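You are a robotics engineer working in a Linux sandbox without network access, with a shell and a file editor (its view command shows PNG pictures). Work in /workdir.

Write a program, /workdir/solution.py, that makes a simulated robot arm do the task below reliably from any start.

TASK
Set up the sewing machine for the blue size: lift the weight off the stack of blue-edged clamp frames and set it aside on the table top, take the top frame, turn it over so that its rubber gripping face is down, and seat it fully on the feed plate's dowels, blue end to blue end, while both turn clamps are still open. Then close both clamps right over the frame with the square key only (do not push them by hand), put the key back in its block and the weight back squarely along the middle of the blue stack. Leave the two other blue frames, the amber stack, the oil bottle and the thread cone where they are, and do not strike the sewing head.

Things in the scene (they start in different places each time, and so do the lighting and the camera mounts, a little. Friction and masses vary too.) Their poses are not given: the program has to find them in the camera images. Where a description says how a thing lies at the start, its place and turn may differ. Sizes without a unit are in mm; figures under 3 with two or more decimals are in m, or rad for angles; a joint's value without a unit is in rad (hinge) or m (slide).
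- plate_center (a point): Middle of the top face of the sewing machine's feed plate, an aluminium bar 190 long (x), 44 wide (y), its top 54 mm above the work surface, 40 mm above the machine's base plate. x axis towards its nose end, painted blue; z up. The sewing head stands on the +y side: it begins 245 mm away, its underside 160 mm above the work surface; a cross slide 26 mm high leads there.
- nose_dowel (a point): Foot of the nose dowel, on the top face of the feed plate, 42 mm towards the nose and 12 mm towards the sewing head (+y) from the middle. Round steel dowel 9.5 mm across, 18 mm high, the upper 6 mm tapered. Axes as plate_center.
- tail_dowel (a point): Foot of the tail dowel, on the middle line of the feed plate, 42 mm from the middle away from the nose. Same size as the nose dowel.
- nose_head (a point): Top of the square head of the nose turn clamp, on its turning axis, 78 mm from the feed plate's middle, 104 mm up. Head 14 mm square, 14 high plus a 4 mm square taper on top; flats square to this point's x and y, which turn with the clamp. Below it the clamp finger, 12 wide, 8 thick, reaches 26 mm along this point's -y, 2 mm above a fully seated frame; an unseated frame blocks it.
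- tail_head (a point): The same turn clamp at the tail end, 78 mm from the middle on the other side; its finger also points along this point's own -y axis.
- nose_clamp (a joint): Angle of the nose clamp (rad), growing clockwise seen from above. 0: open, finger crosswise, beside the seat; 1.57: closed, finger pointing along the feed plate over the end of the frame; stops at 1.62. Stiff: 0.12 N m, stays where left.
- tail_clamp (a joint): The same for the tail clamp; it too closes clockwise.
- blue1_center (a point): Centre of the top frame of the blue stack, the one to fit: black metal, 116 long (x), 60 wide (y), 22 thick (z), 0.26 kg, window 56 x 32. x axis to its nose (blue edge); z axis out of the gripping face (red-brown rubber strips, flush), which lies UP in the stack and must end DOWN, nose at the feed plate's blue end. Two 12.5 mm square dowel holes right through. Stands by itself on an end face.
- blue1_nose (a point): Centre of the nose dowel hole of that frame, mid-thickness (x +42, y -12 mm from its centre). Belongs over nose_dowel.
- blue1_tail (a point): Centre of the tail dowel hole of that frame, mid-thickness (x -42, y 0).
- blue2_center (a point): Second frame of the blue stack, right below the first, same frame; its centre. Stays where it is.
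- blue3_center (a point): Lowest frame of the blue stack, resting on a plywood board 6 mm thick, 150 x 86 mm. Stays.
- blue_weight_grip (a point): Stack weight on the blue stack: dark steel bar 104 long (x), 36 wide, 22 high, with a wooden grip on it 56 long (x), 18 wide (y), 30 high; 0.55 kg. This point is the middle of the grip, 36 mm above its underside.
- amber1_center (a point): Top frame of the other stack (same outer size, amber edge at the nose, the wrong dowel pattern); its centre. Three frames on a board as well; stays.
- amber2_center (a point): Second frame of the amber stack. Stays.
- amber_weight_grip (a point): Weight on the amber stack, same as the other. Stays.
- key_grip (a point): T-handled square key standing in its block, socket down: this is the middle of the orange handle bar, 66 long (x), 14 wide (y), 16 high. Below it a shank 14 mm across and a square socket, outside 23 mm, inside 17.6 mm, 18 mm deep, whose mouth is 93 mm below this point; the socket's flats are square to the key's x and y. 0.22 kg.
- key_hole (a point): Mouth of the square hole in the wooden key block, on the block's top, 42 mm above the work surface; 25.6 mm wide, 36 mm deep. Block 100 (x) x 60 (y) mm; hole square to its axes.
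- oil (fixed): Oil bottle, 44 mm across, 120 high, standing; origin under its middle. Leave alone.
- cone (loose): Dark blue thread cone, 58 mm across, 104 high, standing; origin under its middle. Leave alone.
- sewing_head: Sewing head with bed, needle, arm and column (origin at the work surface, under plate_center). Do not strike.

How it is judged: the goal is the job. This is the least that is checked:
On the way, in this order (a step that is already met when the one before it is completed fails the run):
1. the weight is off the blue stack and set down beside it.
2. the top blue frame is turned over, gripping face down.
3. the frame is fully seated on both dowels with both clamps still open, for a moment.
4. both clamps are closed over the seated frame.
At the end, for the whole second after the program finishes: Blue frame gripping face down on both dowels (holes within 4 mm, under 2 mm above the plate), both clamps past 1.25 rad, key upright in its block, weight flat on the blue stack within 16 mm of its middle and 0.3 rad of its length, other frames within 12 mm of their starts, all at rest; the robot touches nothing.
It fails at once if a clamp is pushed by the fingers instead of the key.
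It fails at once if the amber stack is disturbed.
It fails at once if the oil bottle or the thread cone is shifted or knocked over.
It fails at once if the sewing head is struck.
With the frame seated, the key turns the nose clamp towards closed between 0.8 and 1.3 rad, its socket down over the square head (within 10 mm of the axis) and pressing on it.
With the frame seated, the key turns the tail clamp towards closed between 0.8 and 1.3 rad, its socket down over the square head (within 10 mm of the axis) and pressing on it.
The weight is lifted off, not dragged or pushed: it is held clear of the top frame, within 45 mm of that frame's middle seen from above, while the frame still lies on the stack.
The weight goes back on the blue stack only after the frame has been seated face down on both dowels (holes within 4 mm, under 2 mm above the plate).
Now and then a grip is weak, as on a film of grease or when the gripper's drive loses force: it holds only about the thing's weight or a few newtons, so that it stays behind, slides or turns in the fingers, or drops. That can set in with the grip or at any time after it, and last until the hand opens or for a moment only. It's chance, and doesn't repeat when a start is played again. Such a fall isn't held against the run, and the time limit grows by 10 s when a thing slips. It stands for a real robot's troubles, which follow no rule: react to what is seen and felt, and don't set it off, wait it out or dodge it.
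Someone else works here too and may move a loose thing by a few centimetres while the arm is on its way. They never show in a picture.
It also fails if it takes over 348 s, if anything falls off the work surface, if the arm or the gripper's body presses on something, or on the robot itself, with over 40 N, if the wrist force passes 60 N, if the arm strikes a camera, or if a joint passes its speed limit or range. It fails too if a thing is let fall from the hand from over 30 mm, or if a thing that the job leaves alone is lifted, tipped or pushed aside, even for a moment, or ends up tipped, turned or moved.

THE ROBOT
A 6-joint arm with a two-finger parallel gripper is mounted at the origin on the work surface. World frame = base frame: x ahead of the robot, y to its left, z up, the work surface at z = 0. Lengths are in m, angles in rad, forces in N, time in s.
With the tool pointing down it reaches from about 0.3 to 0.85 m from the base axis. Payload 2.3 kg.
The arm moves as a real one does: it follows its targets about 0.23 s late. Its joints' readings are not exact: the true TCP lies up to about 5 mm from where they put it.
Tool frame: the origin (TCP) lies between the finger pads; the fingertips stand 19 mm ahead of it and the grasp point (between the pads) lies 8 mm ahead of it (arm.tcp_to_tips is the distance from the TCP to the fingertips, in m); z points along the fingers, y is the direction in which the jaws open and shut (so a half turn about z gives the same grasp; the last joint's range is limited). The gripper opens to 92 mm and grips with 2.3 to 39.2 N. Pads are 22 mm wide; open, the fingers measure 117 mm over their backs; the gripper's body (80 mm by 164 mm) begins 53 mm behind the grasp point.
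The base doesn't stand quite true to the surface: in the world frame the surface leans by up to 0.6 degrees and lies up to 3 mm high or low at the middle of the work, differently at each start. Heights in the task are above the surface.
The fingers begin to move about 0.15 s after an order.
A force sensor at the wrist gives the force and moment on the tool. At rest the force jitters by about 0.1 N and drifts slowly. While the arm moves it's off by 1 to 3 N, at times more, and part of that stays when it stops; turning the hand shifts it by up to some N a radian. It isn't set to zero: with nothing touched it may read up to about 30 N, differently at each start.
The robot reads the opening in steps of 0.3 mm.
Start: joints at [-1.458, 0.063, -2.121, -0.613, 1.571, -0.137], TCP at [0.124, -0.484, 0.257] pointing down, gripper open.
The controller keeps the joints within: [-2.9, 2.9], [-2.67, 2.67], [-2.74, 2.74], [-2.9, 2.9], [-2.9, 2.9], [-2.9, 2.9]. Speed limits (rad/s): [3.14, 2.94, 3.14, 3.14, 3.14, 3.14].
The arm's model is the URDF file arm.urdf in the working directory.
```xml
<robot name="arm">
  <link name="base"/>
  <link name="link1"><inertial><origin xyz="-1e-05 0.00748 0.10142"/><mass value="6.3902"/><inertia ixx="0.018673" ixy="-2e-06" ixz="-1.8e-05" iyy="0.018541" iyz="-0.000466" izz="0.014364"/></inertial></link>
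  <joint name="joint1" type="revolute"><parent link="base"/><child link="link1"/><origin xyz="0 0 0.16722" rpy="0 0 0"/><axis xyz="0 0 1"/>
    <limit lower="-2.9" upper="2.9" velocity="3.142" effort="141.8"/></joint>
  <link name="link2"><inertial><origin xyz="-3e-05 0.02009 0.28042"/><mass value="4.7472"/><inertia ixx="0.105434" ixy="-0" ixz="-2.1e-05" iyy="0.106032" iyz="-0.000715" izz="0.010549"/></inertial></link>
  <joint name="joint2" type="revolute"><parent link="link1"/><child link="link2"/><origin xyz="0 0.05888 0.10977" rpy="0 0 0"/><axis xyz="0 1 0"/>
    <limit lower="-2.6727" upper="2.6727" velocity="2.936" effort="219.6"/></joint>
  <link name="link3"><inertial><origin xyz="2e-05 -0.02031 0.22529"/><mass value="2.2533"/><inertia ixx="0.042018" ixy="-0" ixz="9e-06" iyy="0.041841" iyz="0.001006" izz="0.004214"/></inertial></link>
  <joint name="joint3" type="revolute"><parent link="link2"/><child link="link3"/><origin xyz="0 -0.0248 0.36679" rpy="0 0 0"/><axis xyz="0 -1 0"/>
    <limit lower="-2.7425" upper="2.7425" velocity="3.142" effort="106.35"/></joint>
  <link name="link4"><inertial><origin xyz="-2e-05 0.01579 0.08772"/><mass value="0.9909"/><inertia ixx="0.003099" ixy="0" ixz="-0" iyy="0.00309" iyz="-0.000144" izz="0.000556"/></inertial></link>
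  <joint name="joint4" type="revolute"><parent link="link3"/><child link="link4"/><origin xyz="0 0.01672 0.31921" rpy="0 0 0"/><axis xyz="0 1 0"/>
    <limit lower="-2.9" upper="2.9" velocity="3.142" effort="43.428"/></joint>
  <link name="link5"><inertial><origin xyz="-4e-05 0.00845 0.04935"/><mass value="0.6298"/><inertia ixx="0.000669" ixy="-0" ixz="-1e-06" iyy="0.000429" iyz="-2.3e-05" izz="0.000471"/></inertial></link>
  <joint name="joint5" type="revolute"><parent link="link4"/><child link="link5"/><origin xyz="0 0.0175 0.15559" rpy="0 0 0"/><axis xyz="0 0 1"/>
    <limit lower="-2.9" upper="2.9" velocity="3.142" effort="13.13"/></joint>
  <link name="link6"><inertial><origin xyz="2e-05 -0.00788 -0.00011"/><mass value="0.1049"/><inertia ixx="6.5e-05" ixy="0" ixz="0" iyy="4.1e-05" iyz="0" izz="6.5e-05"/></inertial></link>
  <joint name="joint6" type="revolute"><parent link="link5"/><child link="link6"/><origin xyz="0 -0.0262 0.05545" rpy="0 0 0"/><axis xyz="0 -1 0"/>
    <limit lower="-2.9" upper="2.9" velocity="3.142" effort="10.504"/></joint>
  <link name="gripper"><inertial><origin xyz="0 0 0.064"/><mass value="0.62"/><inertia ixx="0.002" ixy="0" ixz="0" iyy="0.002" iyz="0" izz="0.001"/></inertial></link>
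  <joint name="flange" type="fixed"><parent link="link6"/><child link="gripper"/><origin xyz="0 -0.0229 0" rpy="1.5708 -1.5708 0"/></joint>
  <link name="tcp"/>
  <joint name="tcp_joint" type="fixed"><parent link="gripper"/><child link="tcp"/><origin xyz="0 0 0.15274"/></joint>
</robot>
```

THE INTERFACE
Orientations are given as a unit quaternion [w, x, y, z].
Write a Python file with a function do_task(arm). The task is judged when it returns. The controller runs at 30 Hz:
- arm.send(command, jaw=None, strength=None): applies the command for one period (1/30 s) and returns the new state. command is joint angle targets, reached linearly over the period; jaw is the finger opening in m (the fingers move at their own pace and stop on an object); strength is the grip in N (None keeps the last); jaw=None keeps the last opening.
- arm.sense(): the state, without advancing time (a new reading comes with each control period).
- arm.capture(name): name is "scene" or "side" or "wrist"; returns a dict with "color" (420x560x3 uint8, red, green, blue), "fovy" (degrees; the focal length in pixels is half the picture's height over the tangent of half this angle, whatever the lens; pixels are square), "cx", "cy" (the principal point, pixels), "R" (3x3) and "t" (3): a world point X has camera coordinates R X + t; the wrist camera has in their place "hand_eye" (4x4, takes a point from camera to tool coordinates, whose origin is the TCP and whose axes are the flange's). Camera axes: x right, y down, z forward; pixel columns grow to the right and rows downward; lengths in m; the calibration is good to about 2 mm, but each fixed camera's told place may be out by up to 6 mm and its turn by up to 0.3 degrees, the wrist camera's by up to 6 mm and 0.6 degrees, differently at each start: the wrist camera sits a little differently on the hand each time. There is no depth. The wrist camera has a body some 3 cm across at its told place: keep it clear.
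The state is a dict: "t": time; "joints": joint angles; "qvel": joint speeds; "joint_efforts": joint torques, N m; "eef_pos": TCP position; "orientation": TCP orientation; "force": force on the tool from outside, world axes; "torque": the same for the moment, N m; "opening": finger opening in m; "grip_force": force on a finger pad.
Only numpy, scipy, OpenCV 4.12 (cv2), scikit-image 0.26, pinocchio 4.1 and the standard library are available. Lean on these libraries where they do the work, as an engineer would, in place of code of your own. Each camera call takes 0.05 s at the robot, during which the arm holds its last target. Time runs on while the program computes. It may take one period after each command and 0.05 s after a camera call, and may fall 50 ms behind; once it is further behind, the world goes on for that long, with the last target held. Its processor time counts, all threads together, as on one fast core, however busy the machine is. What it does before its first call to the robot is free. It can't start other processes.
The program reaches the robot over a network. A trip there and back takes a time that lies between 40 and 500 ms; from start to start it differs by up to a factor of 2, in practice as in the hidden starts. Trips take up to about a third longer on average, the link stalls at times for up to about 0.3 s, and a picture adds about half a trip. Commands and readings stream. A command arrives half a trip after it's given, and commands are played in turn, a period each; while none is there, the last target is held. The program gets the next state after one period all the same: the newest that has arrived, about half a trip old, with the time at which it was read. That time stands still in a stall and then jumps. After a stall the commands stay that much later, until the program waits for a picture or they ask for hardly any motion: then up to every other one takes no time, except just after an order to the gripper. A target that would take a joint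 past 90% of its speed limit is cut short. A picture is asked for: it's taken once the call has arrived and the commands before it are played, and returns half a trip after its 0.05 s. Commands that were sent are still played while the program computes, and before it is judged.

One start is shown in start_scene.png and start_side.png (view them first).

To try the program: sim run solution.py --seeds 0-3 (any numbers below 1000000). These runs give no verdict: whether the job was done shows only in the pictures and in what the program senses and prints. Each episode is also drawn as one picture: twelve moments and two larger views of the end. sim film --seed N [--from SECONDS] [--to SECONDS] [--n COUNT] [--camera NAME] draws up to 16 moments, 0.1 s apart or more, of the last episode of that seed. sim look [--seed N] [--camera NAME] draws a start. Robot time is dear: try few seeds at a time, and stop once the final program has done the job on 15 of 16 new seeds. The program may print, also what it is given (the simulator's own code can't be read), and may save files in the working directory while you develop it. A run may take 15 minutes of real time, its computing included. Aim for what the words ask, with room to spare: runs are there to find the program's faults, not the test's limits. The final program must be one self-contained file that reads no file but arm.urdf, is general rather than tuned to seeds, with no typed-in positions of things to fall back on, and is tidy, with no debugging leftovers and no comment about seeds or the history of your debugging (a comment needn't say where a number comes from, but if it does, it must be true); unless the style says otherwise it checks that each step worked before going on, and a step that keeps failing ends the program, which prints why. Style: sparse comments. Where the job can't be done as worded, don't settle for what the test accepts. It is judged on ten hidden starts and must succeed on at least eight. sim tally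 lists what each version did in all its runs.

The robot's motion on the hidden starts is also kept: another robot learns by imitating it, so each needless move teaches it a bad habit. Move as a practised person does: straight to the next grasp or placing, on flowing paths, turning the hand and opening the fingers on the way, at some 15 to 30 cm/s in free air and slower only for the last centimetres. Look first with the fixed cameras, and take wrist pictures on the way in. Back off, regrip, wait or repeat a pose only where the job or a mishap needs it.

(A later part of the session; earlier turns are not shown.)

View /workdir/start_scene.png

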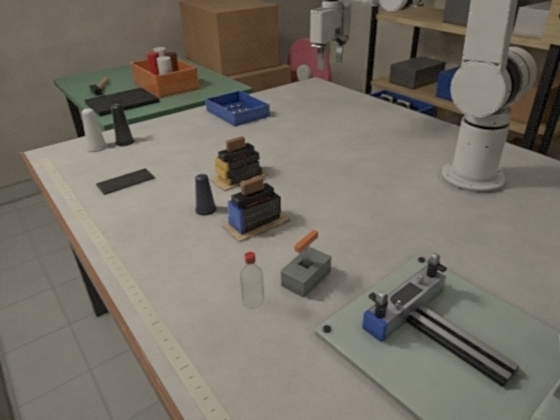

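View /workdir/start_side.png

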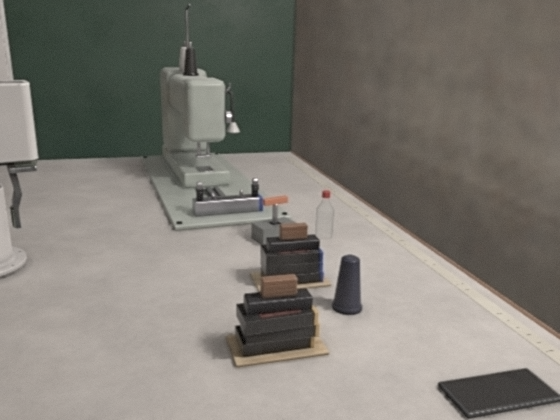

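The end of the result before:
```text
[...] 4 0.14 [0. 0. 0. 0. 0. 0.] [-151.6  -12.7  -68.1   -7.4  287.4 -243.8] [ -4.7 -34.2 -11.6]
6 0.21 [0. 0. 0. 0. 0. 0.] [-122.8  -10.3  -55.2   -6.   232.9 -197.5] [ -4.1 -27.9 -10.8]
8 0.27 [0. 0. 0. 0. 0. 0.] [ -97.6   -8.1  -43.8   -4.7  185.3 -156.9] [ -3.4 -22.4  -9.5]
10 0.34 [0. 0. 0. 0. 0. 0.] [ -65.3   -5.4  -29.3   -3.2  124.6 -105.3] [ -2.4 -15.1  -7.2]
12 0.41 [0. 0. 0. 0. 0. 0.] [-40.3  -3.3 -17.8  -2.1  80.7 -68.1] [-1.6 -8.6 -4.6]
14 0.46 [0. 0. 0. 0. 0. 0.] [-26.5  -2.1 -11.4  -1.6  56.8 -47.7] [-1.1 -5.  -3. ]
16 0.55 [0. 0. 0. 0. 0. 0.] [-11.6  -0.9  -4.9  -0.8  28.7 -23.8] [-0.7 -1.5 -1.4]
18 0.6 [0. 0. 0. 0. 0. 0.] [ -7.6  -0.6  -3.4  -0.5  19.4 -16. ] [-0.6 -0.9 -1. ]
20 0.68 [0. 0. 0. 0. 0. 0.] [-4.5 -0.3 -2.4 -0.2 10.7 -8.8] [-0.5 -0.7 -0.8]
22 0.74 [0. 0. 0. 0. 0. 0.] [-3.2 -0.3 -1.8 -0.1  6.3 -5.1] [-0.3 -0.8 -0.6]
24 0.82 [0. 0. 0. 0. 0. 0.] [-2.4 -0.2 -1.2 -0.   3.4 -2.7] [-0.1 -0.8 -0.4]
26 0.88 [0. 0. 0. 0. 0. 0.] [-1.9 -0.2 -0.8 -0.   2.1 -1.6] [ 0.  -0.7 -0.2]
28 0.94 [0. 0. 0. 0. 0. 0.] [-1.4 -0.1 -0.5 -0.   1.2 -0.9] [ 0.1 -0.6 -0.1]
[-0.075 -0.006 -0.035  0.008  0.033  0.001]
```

```bash
cd /workdir; cat > dev/ba.py <<'E'
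from lib import *
import solution as so
from scipy.optimize import least_squares
names=dict(bw=21.7,tail=-94.7,nose=95.3,nw=22.3,bl=83,aw=15,a0=-30,a1=26,bx=160,by=-80,bz=-40,ox=145,oy=-63,orr=7.5,oh=-37,r1=17,r2=5,rz=-28,top=4.5,hw=7,fw=6,fl=26,hub=10.5,k1=0,fs=0)
K=list(names);g0=np.array([names[k] for k in K],float)
class Sh(Shape):
    counts=[];rec=True
    def line(s,a,b,face,other=None,outline=False):
        a,b=np.array(a,float),np.array(b,float)
        if Sh.rec:Sh.counts.append(max(1,int(norm(b-a)/s.pitch)))
        c=Sh.counts[Sh.i];Sh.i+=1
        s.pitch_=s.pitch;s.pitch=norm(b-a)/(c+.5);Shape.line(s,a,b,face,other,outline);s.pitch=s.pitch_
def shapes(g):
    p=types.SimpleNamespace(**dict(zip(K,g)));Sh.i=0
    s=Sh(3);s.box((p.tail,p.bl),(-p.bw,p.bw),(-40,0));s.box((p.bl,p.nose),(-p.nw,p.nw),(-40,0))
    arch=[(p.a1+p.aw*np.sin(a),p.aw*np.cos(a)) for a in np.linspace(0,np.pi,11)]
    s.path([(p.a0,p.aw),*arch,(p.a0,-p.aw)],0)
    s.path([(-p.bx,120),(-p.bx,p.by),(p.bx,p.by),(p.bx,120)],p.bz,closed=False)
    for x in(-p.ox,p.ox):s.cylinder((x,p.oy),(p.orr,p.orr),(-40,p.oh),sides=16)
    for x in (p.r1,p.r2,-p.r1,-p.r2):s.line((x,28,p.rz),(x,190,p.rz),EZ)
    for x,y in((42,12),(-42,0)):s.solid((x-4,x+4),(y-4,y+4),(0,18))
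    c=Sh(2);c.box((-p.hw,p.hw),(-p.hw,p.hw),(32,46));c.rectangle((-p.top,p.top),(-p.top,p.top),50);c.solid((-5,5),(-5,5),(46,50));c.box((-p.fw,p.fw),(-p.fl,-9),(24,32));c.cylinder((0,0),(p.hub,p.hub),(24,32),sides=20);c.solid((-7,7),(-7,7),(0,24))
    Sh.rec=False
    return s.done(),c.done()
S0=shapes(g0);dS=[[ (a.points-b.points) for a,b in zip(shapes(g0+.01*e),S0)] for e in np.eye(len(K))]
dS=[np.array([d[j] for d in dS])/.01 for j in(0,1)]
he=pickle.load(open('data/he.pkl','rb'))
runs=[]
for f,P,cl in (('data/c_5205.pkl',(.5637,.2269,-4.6),0),('data/c_5620.pkl',(.4646,.2086,.9),0),('data/c_5644.pkl',(.5322,.2364,-4.6),0),('data/t_5338.pkl',(.5658,.2104,5),0)):
    d=pickle.load(open(f,'rb'));I=range(9) if f in he else (4,5,6,8,9,10,11,12,13)
    V=[View('wrist',d['shots'][i],d['shots'][i]['state']['joints'],d['shots'][i]['state']['opening']) for i in I]
    x=he[f] if f in he else np.array([0,0,-.156,2.96,-6.2,0,3.746,.39,2.3,.18,5.68,1.66,3.79,-3.33,-2.59,-1.17,2.93,7])*MM
    w=World();w.x[:18]=x;p=Thing('p',S0[0]);w.put(p,level((P[0],P[1],.054),np.radians(P[2])),planar(.01,.1));C=[]
    for s in(1,-1):
        c=Thing('c',S0[1]);w.put(c,level((s*.078,0,0),0 if s>0 else np.pi),planar(0,.3),p);C.append(c)
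        g,_=w.search([V[0 if f in he else 3]],S0[1],w.pose(c),planar(.001,.4),[c]);w.put(c,level((s*.078,0,0),heading((inv(w.pose(p))@g)[:,0])),planar(0,.3),p)
    runs.append(dict(w=w,V=V,T=[p]+C,d=d,free=np.flatnonzero(np.diag(w.P)>0)))
    runs[-1]['free']=np.array([i for i in runs[-1]['free'] if not 18<=i<30])
g=g0.copy();gs=np.ones(len(K))*1.5;gs[-2:]=.05,float(sys.argv[1])
def pts(j,g):return S0[j].points+np.tensordot(g-g0,dS[j],1)
def proj(v,X,g):
    n=X[:,:2]/X[:,2:];return n*(1+g[-1])*(1+g[-2]*(n*n).sum(1,keepdims=True))*v.focal+v.centre
for reach in (8,6,4,3,3,2,2,2,2):
    n=len(K)+sum(len(r['free']) for r in runs);H=np.zeros((n,n));b=np.zeros(n);H[range(len(K)),range(len(K))]=1/gs**2;b[:len(K)]=(g0-g)/gs**2;o=len(K);res=[]
    for r in runs:
        w=r['w'];fr=r['free'];sl=np.arange(o,o+len(fr));r['sl']=sl;o+=len(fr);pv=np.diag(w.P)[fr];H[sl,sl]+=1/pv;b[sl]-=w.x[fr]/pv;rr=[]
        for v in r['V']:
            e=[]
            for k,t in enumerate(r['T']):
                j=min(k,1);M,J=w.linearised(v,t);ix=visible_edges(v,t.shape,M,w.blockers(v,[t]))
                if len(ix)<5:continue
                P=pts(j,g)[ix];X=carry(M,P);nn=v.across(X,t.shape.along[ix]@M[:3,:3].T);uv=proj(v,X,g);gap,st=v.nearest_edges(uv,nn,reach)
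                gg=np.c_[nn,-(nn*X[:,:2]).sum(1)/X[:,2]]*(v.focal/X[:,2:])@M[:3,:3]
                A=np.zeros((len(ix),n));A[:,sl]=np.c_[gg,np.cross(P,gg)]@J[:,fr];A[:,:len(K)]=np.einsum('knd,nd->nk',dS[j][:,ix],gg)
                u=uv-v.centre;A[:,len(K)-1]=(u*nn).sum(1);A[:,len(K)-2]=(u*nn).sum(1)*(u*u).sum(1)/v.focal**2
                W=ramp(st,.004,.02)/(1+(gap/(reach*.4))**2)**2*.5;H+=A.T*W@A;b+=A.T@(W*gap);e+=list(abs(gap[st>.012]))
            rr.append(np.median(e))
        res.append(rr)
    s=np.linalg.solve(H,b);g+=s[:len(K)]
    for r in runs:r['w'].x[r['free']]+=s[r['sl']]
print(np.array(res));sd=np.sqrt(np.diag(inv(H)))
print({k:(round(float(a),3),round(float(c),3)) for k,a,c in zip(K,g,sd)})
for r in runs:
    print(r['w'].x[:18]*1000)
    if 'touch' in r['d']:print('tip',(r['w'].tool(r['d']['touch'][-45][1]['joints'])[2,3]-.019)*1000)
print(sd[runs[0]['sl']]*1000)
pickle.dump(([r['w'].x[12:18] for r in runs],g),open('data/he2.pkl','wb'))
pickle.dump(runs[3]['w'].x[12:18],open('data/he1.pkl','wb'))
r=runs[0]
for j in (0,1):S0[j].points=pts(j,g)
sheet([draw(r['w'],v,crop=(0,560,0,360)) for v in [r['V'][i] for i in(0,1,3,4)]],2)
E
python dev/ba.py 1e-5; python dev/ba.py .02; python dev/fing.py
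```

View /workdir/pics/z.png

```text
[[0.54  0.95  0.387 0.456 0.499 0.498 0.428 1.207 0.718]
 [0.804 0.652 0.467 1.053 0.925 0.736 0.709 0.866 0.523]
 [0.7   0.875 0.379 0.541 0.462 0.489 0.459 1.038 0.821]
 [0.435 0.377 0.436 0.538 0.566 0.559 0.392 0.6   0.911]]
{'bw': (21.125, 0.027), 'tail': (-94.51, 0.105), 'nose': (95.73, 0.073), 'nw': (21.911, 0.066), 'bl': (83.977, 0.069), 'aw': (15.014, 0.043), 'a0': (-30.039, 0.09), 'a1': (25.937, 0.132), 'bx': (160.351, 0.1), 'by': (-79.746, 0.054), 'bz': (-42.403, 0.106), 'ox': (145.97, 0.145), 'oy': (-62.856, 0.114), 'orr': (8.15, 0.079), 'oh': (-37.419, 0.257), 'r1': (18.328, 0.034), 'r2': (5.864, 0.034), 'rz': (-25.216, 0.133), 'top': (4.694, 0.052), 'hw': (7.417, 0.029), 'fw': (5.623, 0.042), 'fl': (25.953, 0.067), 'hub': (10.615, 0.039), 'k1': (0.009, 0.002), 'fs': (-0.0, 0.0)}
[ 0.     0.    -0.391 -4.399 -6.867  0.    -0.034 -0.716  1.865  8.323  2.764  0.332 -1.253  2.696 -5.628  4.254  3.579  2.581]
tip 1.4903114960730102
[ 0.     0.     2.017  7.297  7.731  0.     0.053 -4.17  10.463 11.679 -1.83  -0.94  -2.284  1.541  2.353  8.641  6.049 -1.814]
tip -2.7553881751646894
[ 0.     0.    -0.367 -4.964  0.655  0.    -0.01  -4.492  4.592 11.123  1.215 -2.341 -1.903 -2.744 -4.777  5.961 -0.91  -9.578]
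tip -1.6582023384555076
[  0.      0.     -3.576  -1.029 -10.742   0.      0.241  -2.316   3.657   0.889  -4.754   1.789   4.026  -2.37   -4.229  -0.726  -0.259   6.453]
[0.698 1.084 1.915 2.95  2.095 1.031 0.794 0.414 2.691 0.263 0.22  0.287 0.669 0.954 2.76  0.976 1.625 3.186 5.483 5.828]
[[0.547 0.929 0.386 0.449 0.492 0.497 0.428 1.205 0.715]
 [0.812 0.646 0.47  1.045 0.929 0.735 0.692 0.876 0.521]
 [0.635 0.844 0.374 0.544 0.459 0.489 0.462 1.059 0.814]
 [0.428 0.403 0.441 0.541 0.568 0.563 0.394 0.62  0.918]]
{'bw': (21.131, 0.027), 'tail': (-94.515, 0.107), 'nose': (95.722, 0.074), 'nw': (21.915, 0.067), 'bl': (83.979, 0.069), 'aw': (15.014, 0.043), 'a0': (-30.038, 0.09), 'a1': (25.937, 0.132), 'bx': (160.317, 0.108), 'by': (-79.748, 0.057), 'bz': (-42.376, 0.112), 'ox': (145.96, 0.147), 'oy': (-62.87, 0.116), 'orr': (8.146, 0.079), 'oh': (-37.399, 0.256), 'r1': (18.33, 0.034), 'r2': (5.866, 0.034), 'rz': (-25.277, 0.133), 'top': (4.689, 0.052), 'hw': (7.414, 0.029), 'fw': (5.62, 0.042), 'fl': (25.951, 0.067), 'hub': (10.618, 0.039), 'k1': (0.009, 0.002), 'fs': (-0.0, 0.002)}
[ 0.     0.    -0.34  -4.443 -7.079  0.    -0.035 -0.61   1.882  8.429  2.73   0.278 -1.256  2.698 -5.619  4.239  3.604  2.364]
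tip 1.4542833061526594
[ 0.     0.     2.043  7.233  7.607  0.     0.053 -4.137 10.378 11.582 -1.865 -0.921 -2.298  1.539  2.376  8.638  6.092 -1.72 ]
tip -2.74052582442013
[ 0.     0.    -0.232 -5.361  0.667  0.    -0.012 -4.374  4.485 10.953  1.255 -2.332 -1.874 -2.796 -4.77   5.788 -0.964 -9.562]
tip -1.5155942792633887
[  0.      0.     -3.547  -1.203 -10.799   0.      0.241  -2.443   3.439   0.865  -4.803   1.776   4.033  -2.34   -4.2    -0.633  -0.298   6.388]
[0.698 1.08  1.915 2.95  2.094 1.032 0.793 0.414 2.691 0.264 0.224 0.489 0.685 0.957 2.759 0.976 1.625 3.185 5.458 5.826]
tipo [10.592  8.433 14.324  0.313] 0.42979566940533687
tipi [11.297  3.173 12.488  0.234] 0.48341834492185853
k1 [10.206  8.526 -9.237  0.25 ] 0.6652623214187656
k2 [ 10.256  14.553 -27.043   0.213] 1.1982822209531605
base [ 10.351  12.818 -42.462   0.29 ] 0.8727125372022329
padf [10.05   2.718 -9.378  0.213] 0.5986349634673616
padr [ -9.093   2.728 -10.157   0.229] 0.5640790759461538
padri [ -8.884   0.758 -10.486   0.115] 0.5286976149540692
padt [10.285  0.919 12.38   0.228] 0.34324417618358893
r1 [ -9.187   2.942 -17.181   0.247] 1.2132012333609623
```

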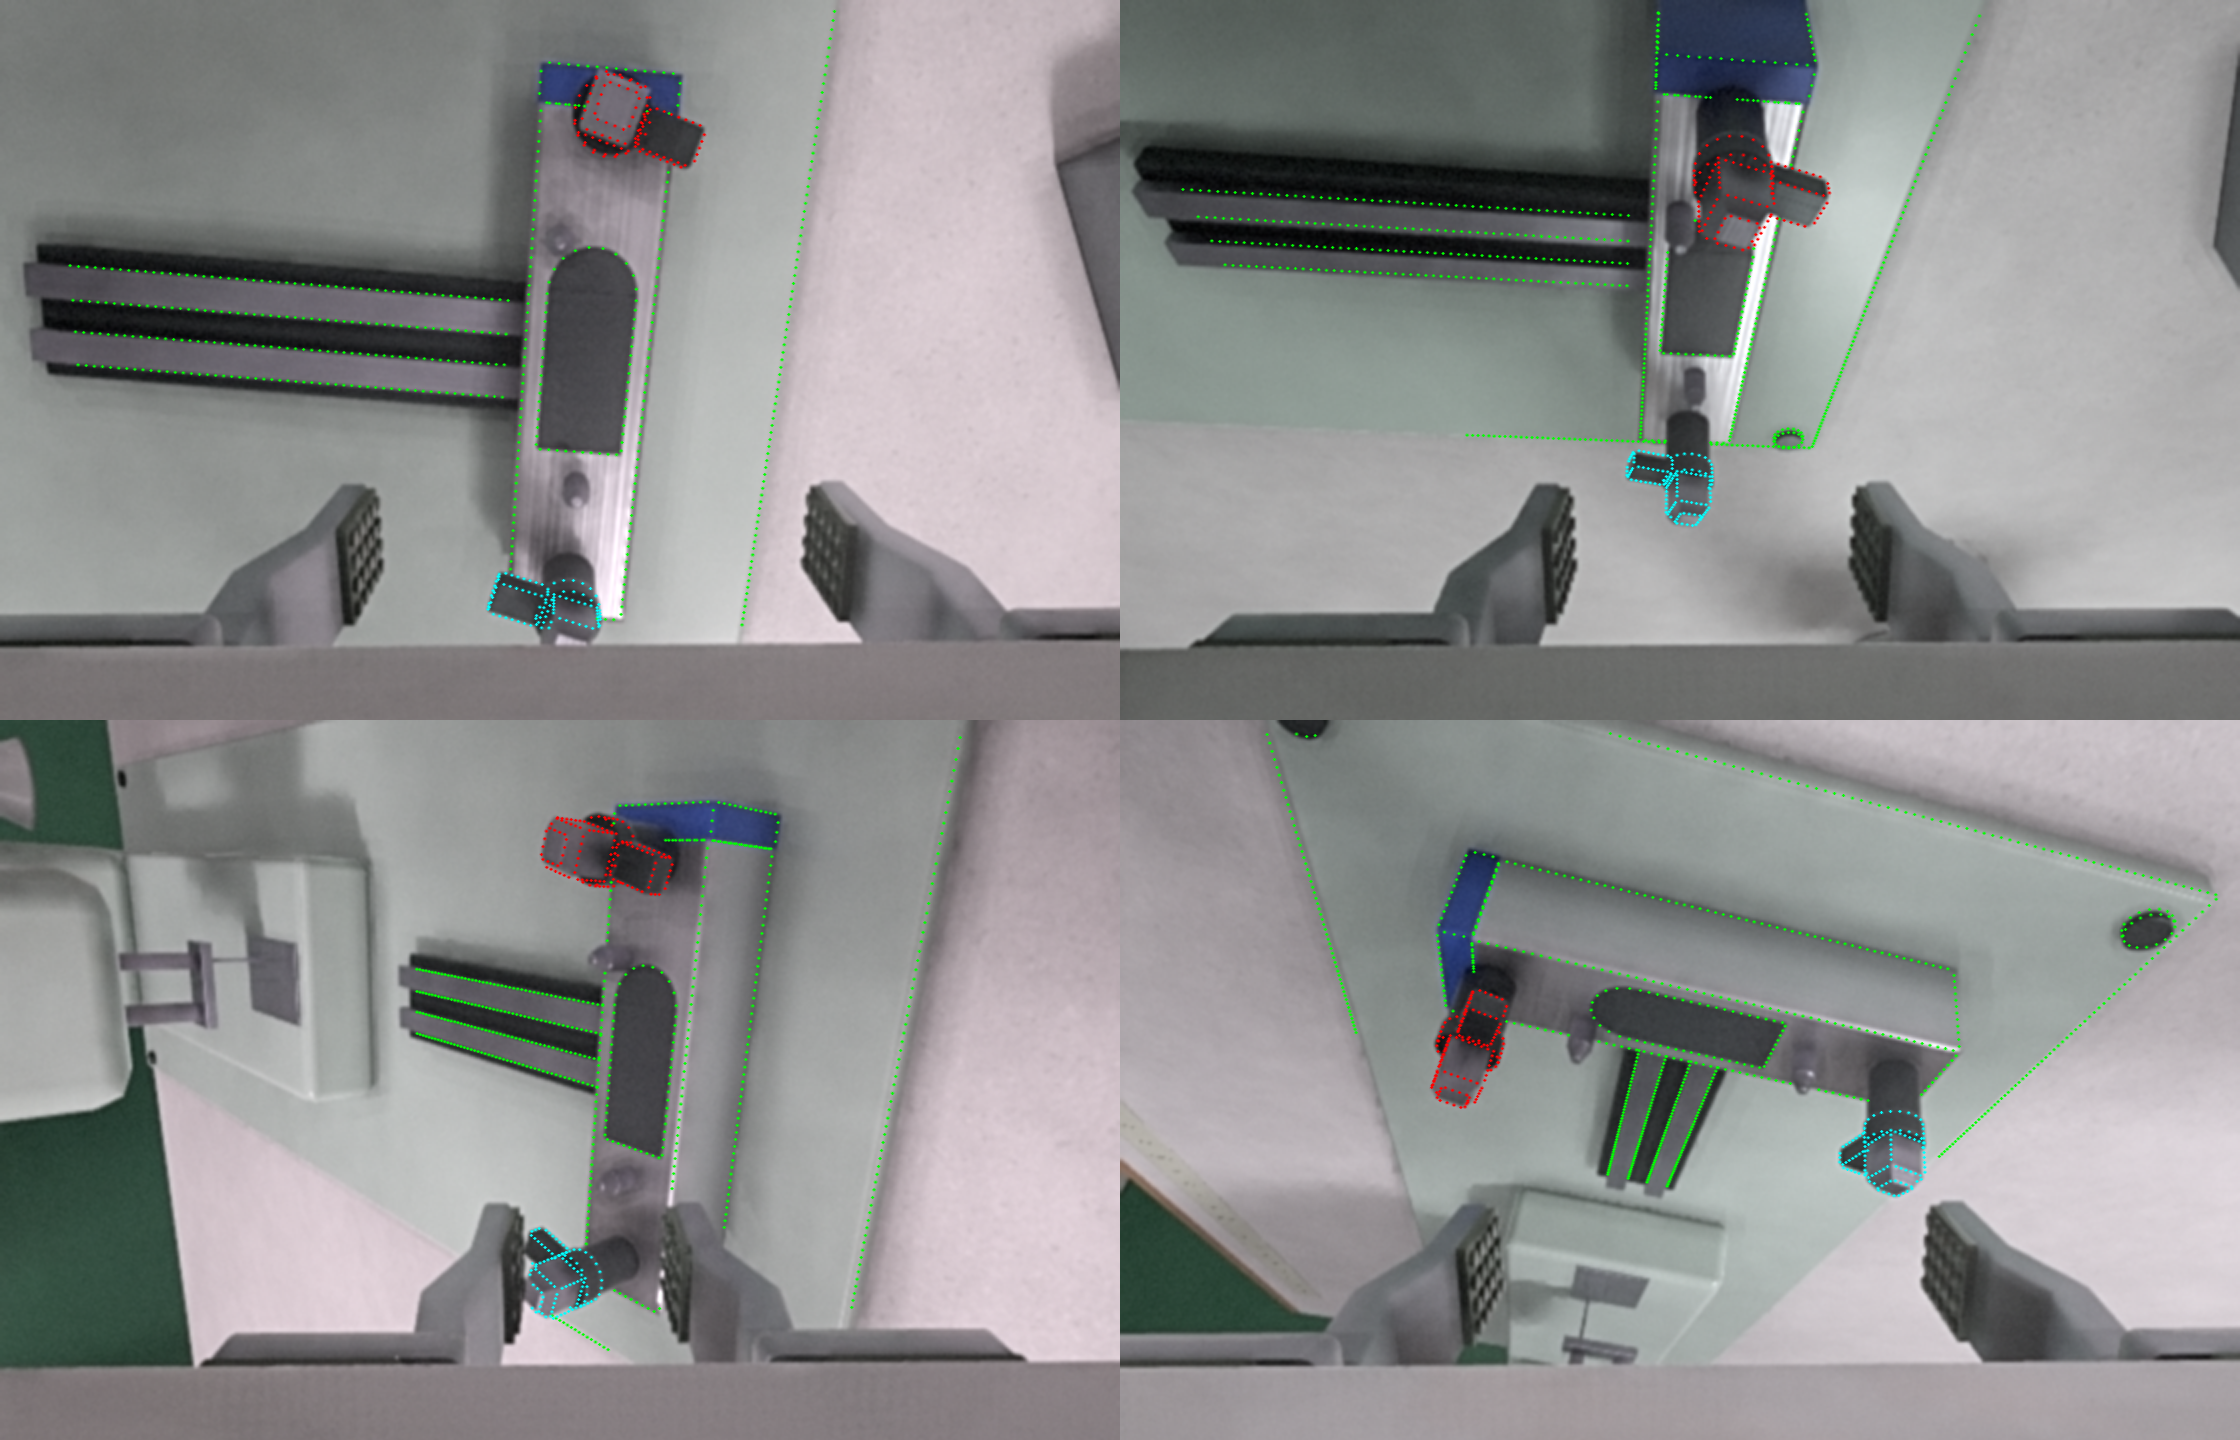

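```bash
cd /workdir; python - <<'E'
s=open('dev/ba.py').read()
s=s.replace("k1=0,fs=0)","""t_x=10.6,t_y=8.4,t_z=15,k_y=8.5,k_z=-8.5,m_y=14.5,m_z=-26.3,b_y=12.8,b_z=-41.7,p_x=10.,p_y=2.7,p_z=-9,r_x=-9.1,r_z=-9.5,s_y=2.9,s_z=-16.5,u_y=8,u_z=-26,e_z=-70,e_x=21.5,
 c2=0,c3=0,c4=0,c5=0,h1=0,h2=0,h3=0,h4=0,h5=0,h6=0,k1=0,fs=0)""")
s=s.replace("    Sh.rec=False\n    return s.done(),c.done()","""    F=[]
    for sd in(1,-1):
        f=Sh(1.5);T=lambda x,y,z:(x,sd*y,z);pl=[T(p.t_x,3.6,p.t_z),T(p.t_x,p.t_y,p.t_z),T(p.t_x,p.k_y,p.k_z),T(p.t_x,p.m_y,p.m_z),T(p.t_x,p.b_y,p.b_z)]
        for a,b in zip(pl,pl[1:]):f.line(a,b,EX)
        f.line(T(p.p_x,p.p_y,p.p_z),T(p.r_x,p.p_y,p.p_z),-EZ);f.line(T(p.r_x,p.p_y,p.p_z),T(p.r_x,.8,p.p_z),-EZ)
        f.line(T(p.t_x,18,p.b_z),T(p.t_x,38,p.b_z),EX)
        F.append(f.done())
    e=Sh(3);e.line((p.e_x,-25,p.e_z),(p.e_x,18,p.e_z),EX)
    Sh.rec=False
    return s.done(),c.done(),*F,e.done()""")
s=s.replace("for j in(0,1)]\nhe","for j in range(5)]\nhe")
s=s.replace("    runs.append(dict(","""    L=d['log'];tt=np.array([s['t'] for c,s in L]);CC=np.array([c for c,s in L])
    for v in V:
        k=np.argmin(norm(CC-v.q,axis=1)+1e-9);i=[i for i in I if d['shots'][i]['state']['joints'] is v.q][0];k=np.searchsorted(tt,d['shots'][i]['state']['t'])-1
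        v.h=np.zeros(6)
        for a,b in zip(CC[:k],CC[1:k+1]):v.h=np.clip(v.h+(b-a)/.002,-1,1)
        v.tau=pin.computeGeneralizedGravity(CHAIN.model,CHAIN.data,v.q).copy();v.q0=v.q.copy();v.dq=np.zeros(6)
    FF=[Thing('f',S0[j]) for j in(2,3,4)]
    for t in FF:w.put(t,np.eye(4),np.zeros(6),HAND)
    C+=FF
    runs.append(dict(""")
s=s.replace("gs[-2:]=.05,float(sys.argv[1])","gs[-2:]=.05,1e-5;ic=K.index('c2');gs[ic:ic+10]=[1,1,3,5,2,2,2,2,2,2];gs[K.index('t_x'):ic]=4;SV=float(sys.argv[1])")
s=s.replace("n=len(K)+sum(len(r['free']) for r in runs)","n=len(K)+sum(len(r['free'])+54 for r in runs)")
s=s.replace("            e=[]\n","""            e=[];G=np.zeros((6,10));G[1:5,:4]=np.diag(v.tau[1:5]);G[:,4:]=np.diag(v.h);G*=1e-3;v.q=v.q0+G@g[ic:ic+10]+v.dq;v.sl=np.arange(o,o+6);o+=6;H[v.sl,v.sl]+=1/SV**2;b[v.sl]-=v.dq/SV**2
            r['T'][3].anchor=rigid(EY*v.opening/2);r['T'][4].anchor=rigid(-EY*v.opening/2)
""")
s=s.replace("j=min(k,1);","j=(0,1,1,2,3,4)[k];").replace("M,w.blockers(v,[t]))","M,w.blockers(v,[t]) if j<2 else [])")
s=s.replace("                u=uv","                A[:,v.sl]=np.c_[gg,np.cross(P,gg)]@J[:,6:12];A[:,ic:ic+10]=A[:,v.sl]@G\n                u=uv")
s=s.replace("for r in runs:r['w'].x[r['free']]+=s[r['sl']]","for r in runs:\n        r['w'].x[r['free']]+=s[r['sl']]\n        for v in r['V']:v.dq+=s[v.sl]")
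s=s.replace("(8,6,4,3,3,2,2,2,2)","(12,10,8,6,4,3,3,2,2,2,2)")
s=s.replace("    if 'touch' in r['d']:print('tip',(r['w'].tool(r['d']['touch'][-45][1]['joints'])[2,3]-.019)*1000)","    print('dq rms',np.array([v.dq for v in r['V']]).std(0)*1000)")
s=s.replace("for j in (0,1):S0","for j in range(5):S0")
open('dev/ba2.py','w').write(s)
E
python dev/ba2.py .0001;python dev/ba2.py .001
```

View /workdir/pics/z.png

```text
[[0.335 0.7   0.332 0.404 0.309 0.469 0.355 1.198 0.624]
 [0.468 0.679 0.358 0.498 0.45  0.468 0.427 0.71  0.563]
 [0.343 0.612 0.357 0.32  0.306 0.468 0.45  0.902 0.656]
 [0.397 0.335 0.41  0.392 0.25  0.302 0.452 0.518 0.761]]
{'bw': (20.784, 0.025), 'tail': (-95.076, 0.095), 'nose': (95.7, 0.069), 'nw': (22.077, 0.069), 'bl': (84.058, 0.064), 'aw': (14.963, 0.04), 'a0': (-29.869, 0.076), 'a1': (26.016, 0.121), 'bx': (159.805, 0.102), 'by': (-79.711, 0.052), 'bz': (-43.426, 0.105), 'ox': (146.06, 0.14), 'oy': (-62.517, 0.106), 'orr': (8.321, 0.077), 'oh': (-38.347, 0.256), 'r1': (18.287, 0.03), 'r2': (5.795, 0.029), 'rz': (-24.255, 0.124), 'top': (4.606, 0.045), 'hw': (7.23, 0.027), 'fw': (5.533, 0.039), 'fl': (25.737, 0.06), 'hub': (10.668, 0.035), 't_x': (9.834, 0.096), 't_y': (8.481, 0.073), 't_z': (17.692, 0.345), 'k_y': (8.537, 0.069), 'k_z': (-6.939, 0.412), 'm_y': (14.353, 0.065), 'm_z': (-24.587, 0.347), 'b_y': (12.676, 0.069), 'b_z': (-40.099, 0.292), 'p_x': (10.0, 4.0), 'p_y': (2.631, 0.061), 'p_z': (-7.5, 0.329), 'r_x': (-9.638, 0.169), 'r_z': (-9.5, 4.0), 's_y': (2.9, 4.0), 's_z': (-16.5, 4.0), 'u_y': (8.0, 4.0), 'u_z': (-26.0, 4.0), 'e_z': (-64.169, 1.698), 'e_x': (19.682, 1.199), 'c2': (0.321, 0.035), 'c3': (-0.162, 0.053), 'c4': (0.001, 0.472), 'c5': (-5.149, 1.641), 'h1': (-0.191, 0.037), 'h2': (-0.019, 0.11), 'h3': (0.469, 0.082), 'h4': (0.083, 0.106), 'h5': (-0.14, 0.086), 'h6': (1.485, 0.191), 'k1': (-0.0, 0.002), 'fs': (-0.0, 0.0)}
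[  0.      0.     -2.194 -10.632   5.847   0.     -0.018  -1.559   0.687  -7.051   5.424  -5.537   1.022   1.717  -1.875   4.025  -4.477  18.773]
dq rms [0.047 0.038 0.068 0.038 0.026 0.01 ]
[ 0.     0.     1.093  5.696  0.271  0.    -0.05  -3.387  4.768 20.558  1.581 -6.015 -1.423  0.711  0.729  5.406  4.888 -0.718]
dq rms [0.037 0.042 0.087 0.052 0.035 0.014]
[ 0.     0.     0.829 -5.086 -0.601  0.    -0.034  2.237 -1.202  5.991  1.421 -2.414 -0.989 -3.211 -3.223  4.841 -3.61  -6.017]
dq rms [0.041 0.041 0.062 0.035 0.031 0.009]
[ 0.     0.    -0.962 -2.674 -4.993  0.     0.165  3.231 -1.32  -6.77  -0.707 -0.293  3.298 -1.767 -1.355  3.551  2.797  2.735]
dq rms [0.053 0.019 0.032 0.025 0.026 0.017]
[0.845 0.962 2.057 2.949 2.17  1.195 1.23  0.582 1.384 0.128 0.157 0.277 0.497 0.499 0.995 1.067 1.643 3.141 5.152 5.454]
[[0.294 0.576 0.296 0.33  0.363 0.475 0.225 0.621 0.506]
 [0.401 0.528 0.315 0.429 0.391 0.409 0.306 0.597 0.515]
 [0.312 0.706 0.34  0.272 0.307 0.476 0.347 0.611 0.504]
 [0.292 0.352 0.369 0.284 0.243 0.279 0.374 0.332 0.238]]
{'bw': (20.789, 0.025), 'tail': (-95.059, 0.091), 'nose': (95.654, 0.069), 'nw': (21.889, 0.068), 'bl': (83.96, 0.062), 'aw': (14.913, 0.038), 'a0': (-29.917, 0.073), 'a1': (26.003, 0.112), 'bx': (159.182, 0.111), 'by': (-79.647, 0.053), 'bz': (-42.955, 0.112), 'ox': (145.579, 0.144), 'oy': (-62.403, 0.109), 'orr': (8.136, 0.077), 'oh': (-37.458, 0.256), 'r1': (18.275, 0.027), 'r2': (5.784, 0.026), 'rz': (-23.931, 0.126), 'top': (4.621, 0.044), 'hw': (7.176, 0.025), 'fw': (5.56, 0.039), 'fl': (25.662, 0.061), 'hub': (10.747, 0.034), 't_x': (9.549, 0.134), 't_y': (8.538, 0.075), 't_z': (18.45, 0.451), 'k_y': (8.552, 0.07), 'k_z': (-6.259, 0.506), 'm_y': (14.352, 0.066), 'm_z': (-23.839, 0.456), 'b_y': (12.676, 0.07), 'b_z': (-39.354, 0.418), 'p_x': (10.0, 4.0), 'p_y': (2.635, 0.062), 'p_z': (-6.813, 0.442), 'r_x': (-9.877, 0.192), 'r_z': (-9.5, 4.0), 's_y': (2.9, 4.0), 's_z': (-16.5, 4.0), 'u_y': (8.0, 4.0), 'u_z': (-26.0, 4.0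), 'e_z': (-63.625, 1.787), 'e_x': (19.497, 1.257), 'c2': (0.294, 0.057), 'c3': (-0.716, 0.161), 'c4': (1.484, 0.62), 'c5': (-9.239, 2.593), 'h1': (-0.546, 0.204), 'h2': (-0.587, 0.263), 'h3': (0.942, 0.28), 'h4': (1.129, 0.402), 'h5': (-0.961, 0.37), 'h6': (1.135, 0.306), 'k1': (0.002, 0.002), 'fs': (-0.0, 0.0)}
[ 0.     0.     0.514 -8.314  5.162  0.    -0.008 -1.077  0.744 -7.502  2.37   0.37   0.361  1.477 -0.402  3.569 -2.227 13.106]
dq rms [0.662 0.549 0.741 0.49  0.605 0.662]
[ 0.     0.     3.952  0.695  2.997  0.    -0.083 -0.81   2.661 13.932  2.786 -1.55  -1.375  0.773  1.407  5.168  4.663 -0.352]
dq rms [0.527 0.927 1.177 1.222 0.568 0.627]
[ 0.     0.     1.182 -4.191  1.413  0.    -0.04   1.404  0.057  5.098  1.61  -3.609 -1.217 -3.254 -2.588  3.694 -2.092 -6.323]
dq rms [0.674 0.912 0.728 0.514 0.499 0.629]
[ 0.     0.     0.906 -6.477 -3.508  0.     0.111  1.007  0.907 -4.298  0.578 -2.252  3.526 -1.567 -0.651  4.548  1.246  2.937]
dq rms [0.468 0.677 0.722 0.49  0.397 1.226]
[1.138 1.602 2.771 2.95  2.44  1.886 1.778 1.384 1.39  0.14  0.214 0.39  0.694 0.778 0.647 1.339 1.72  3.212 5.164 5.388]
```

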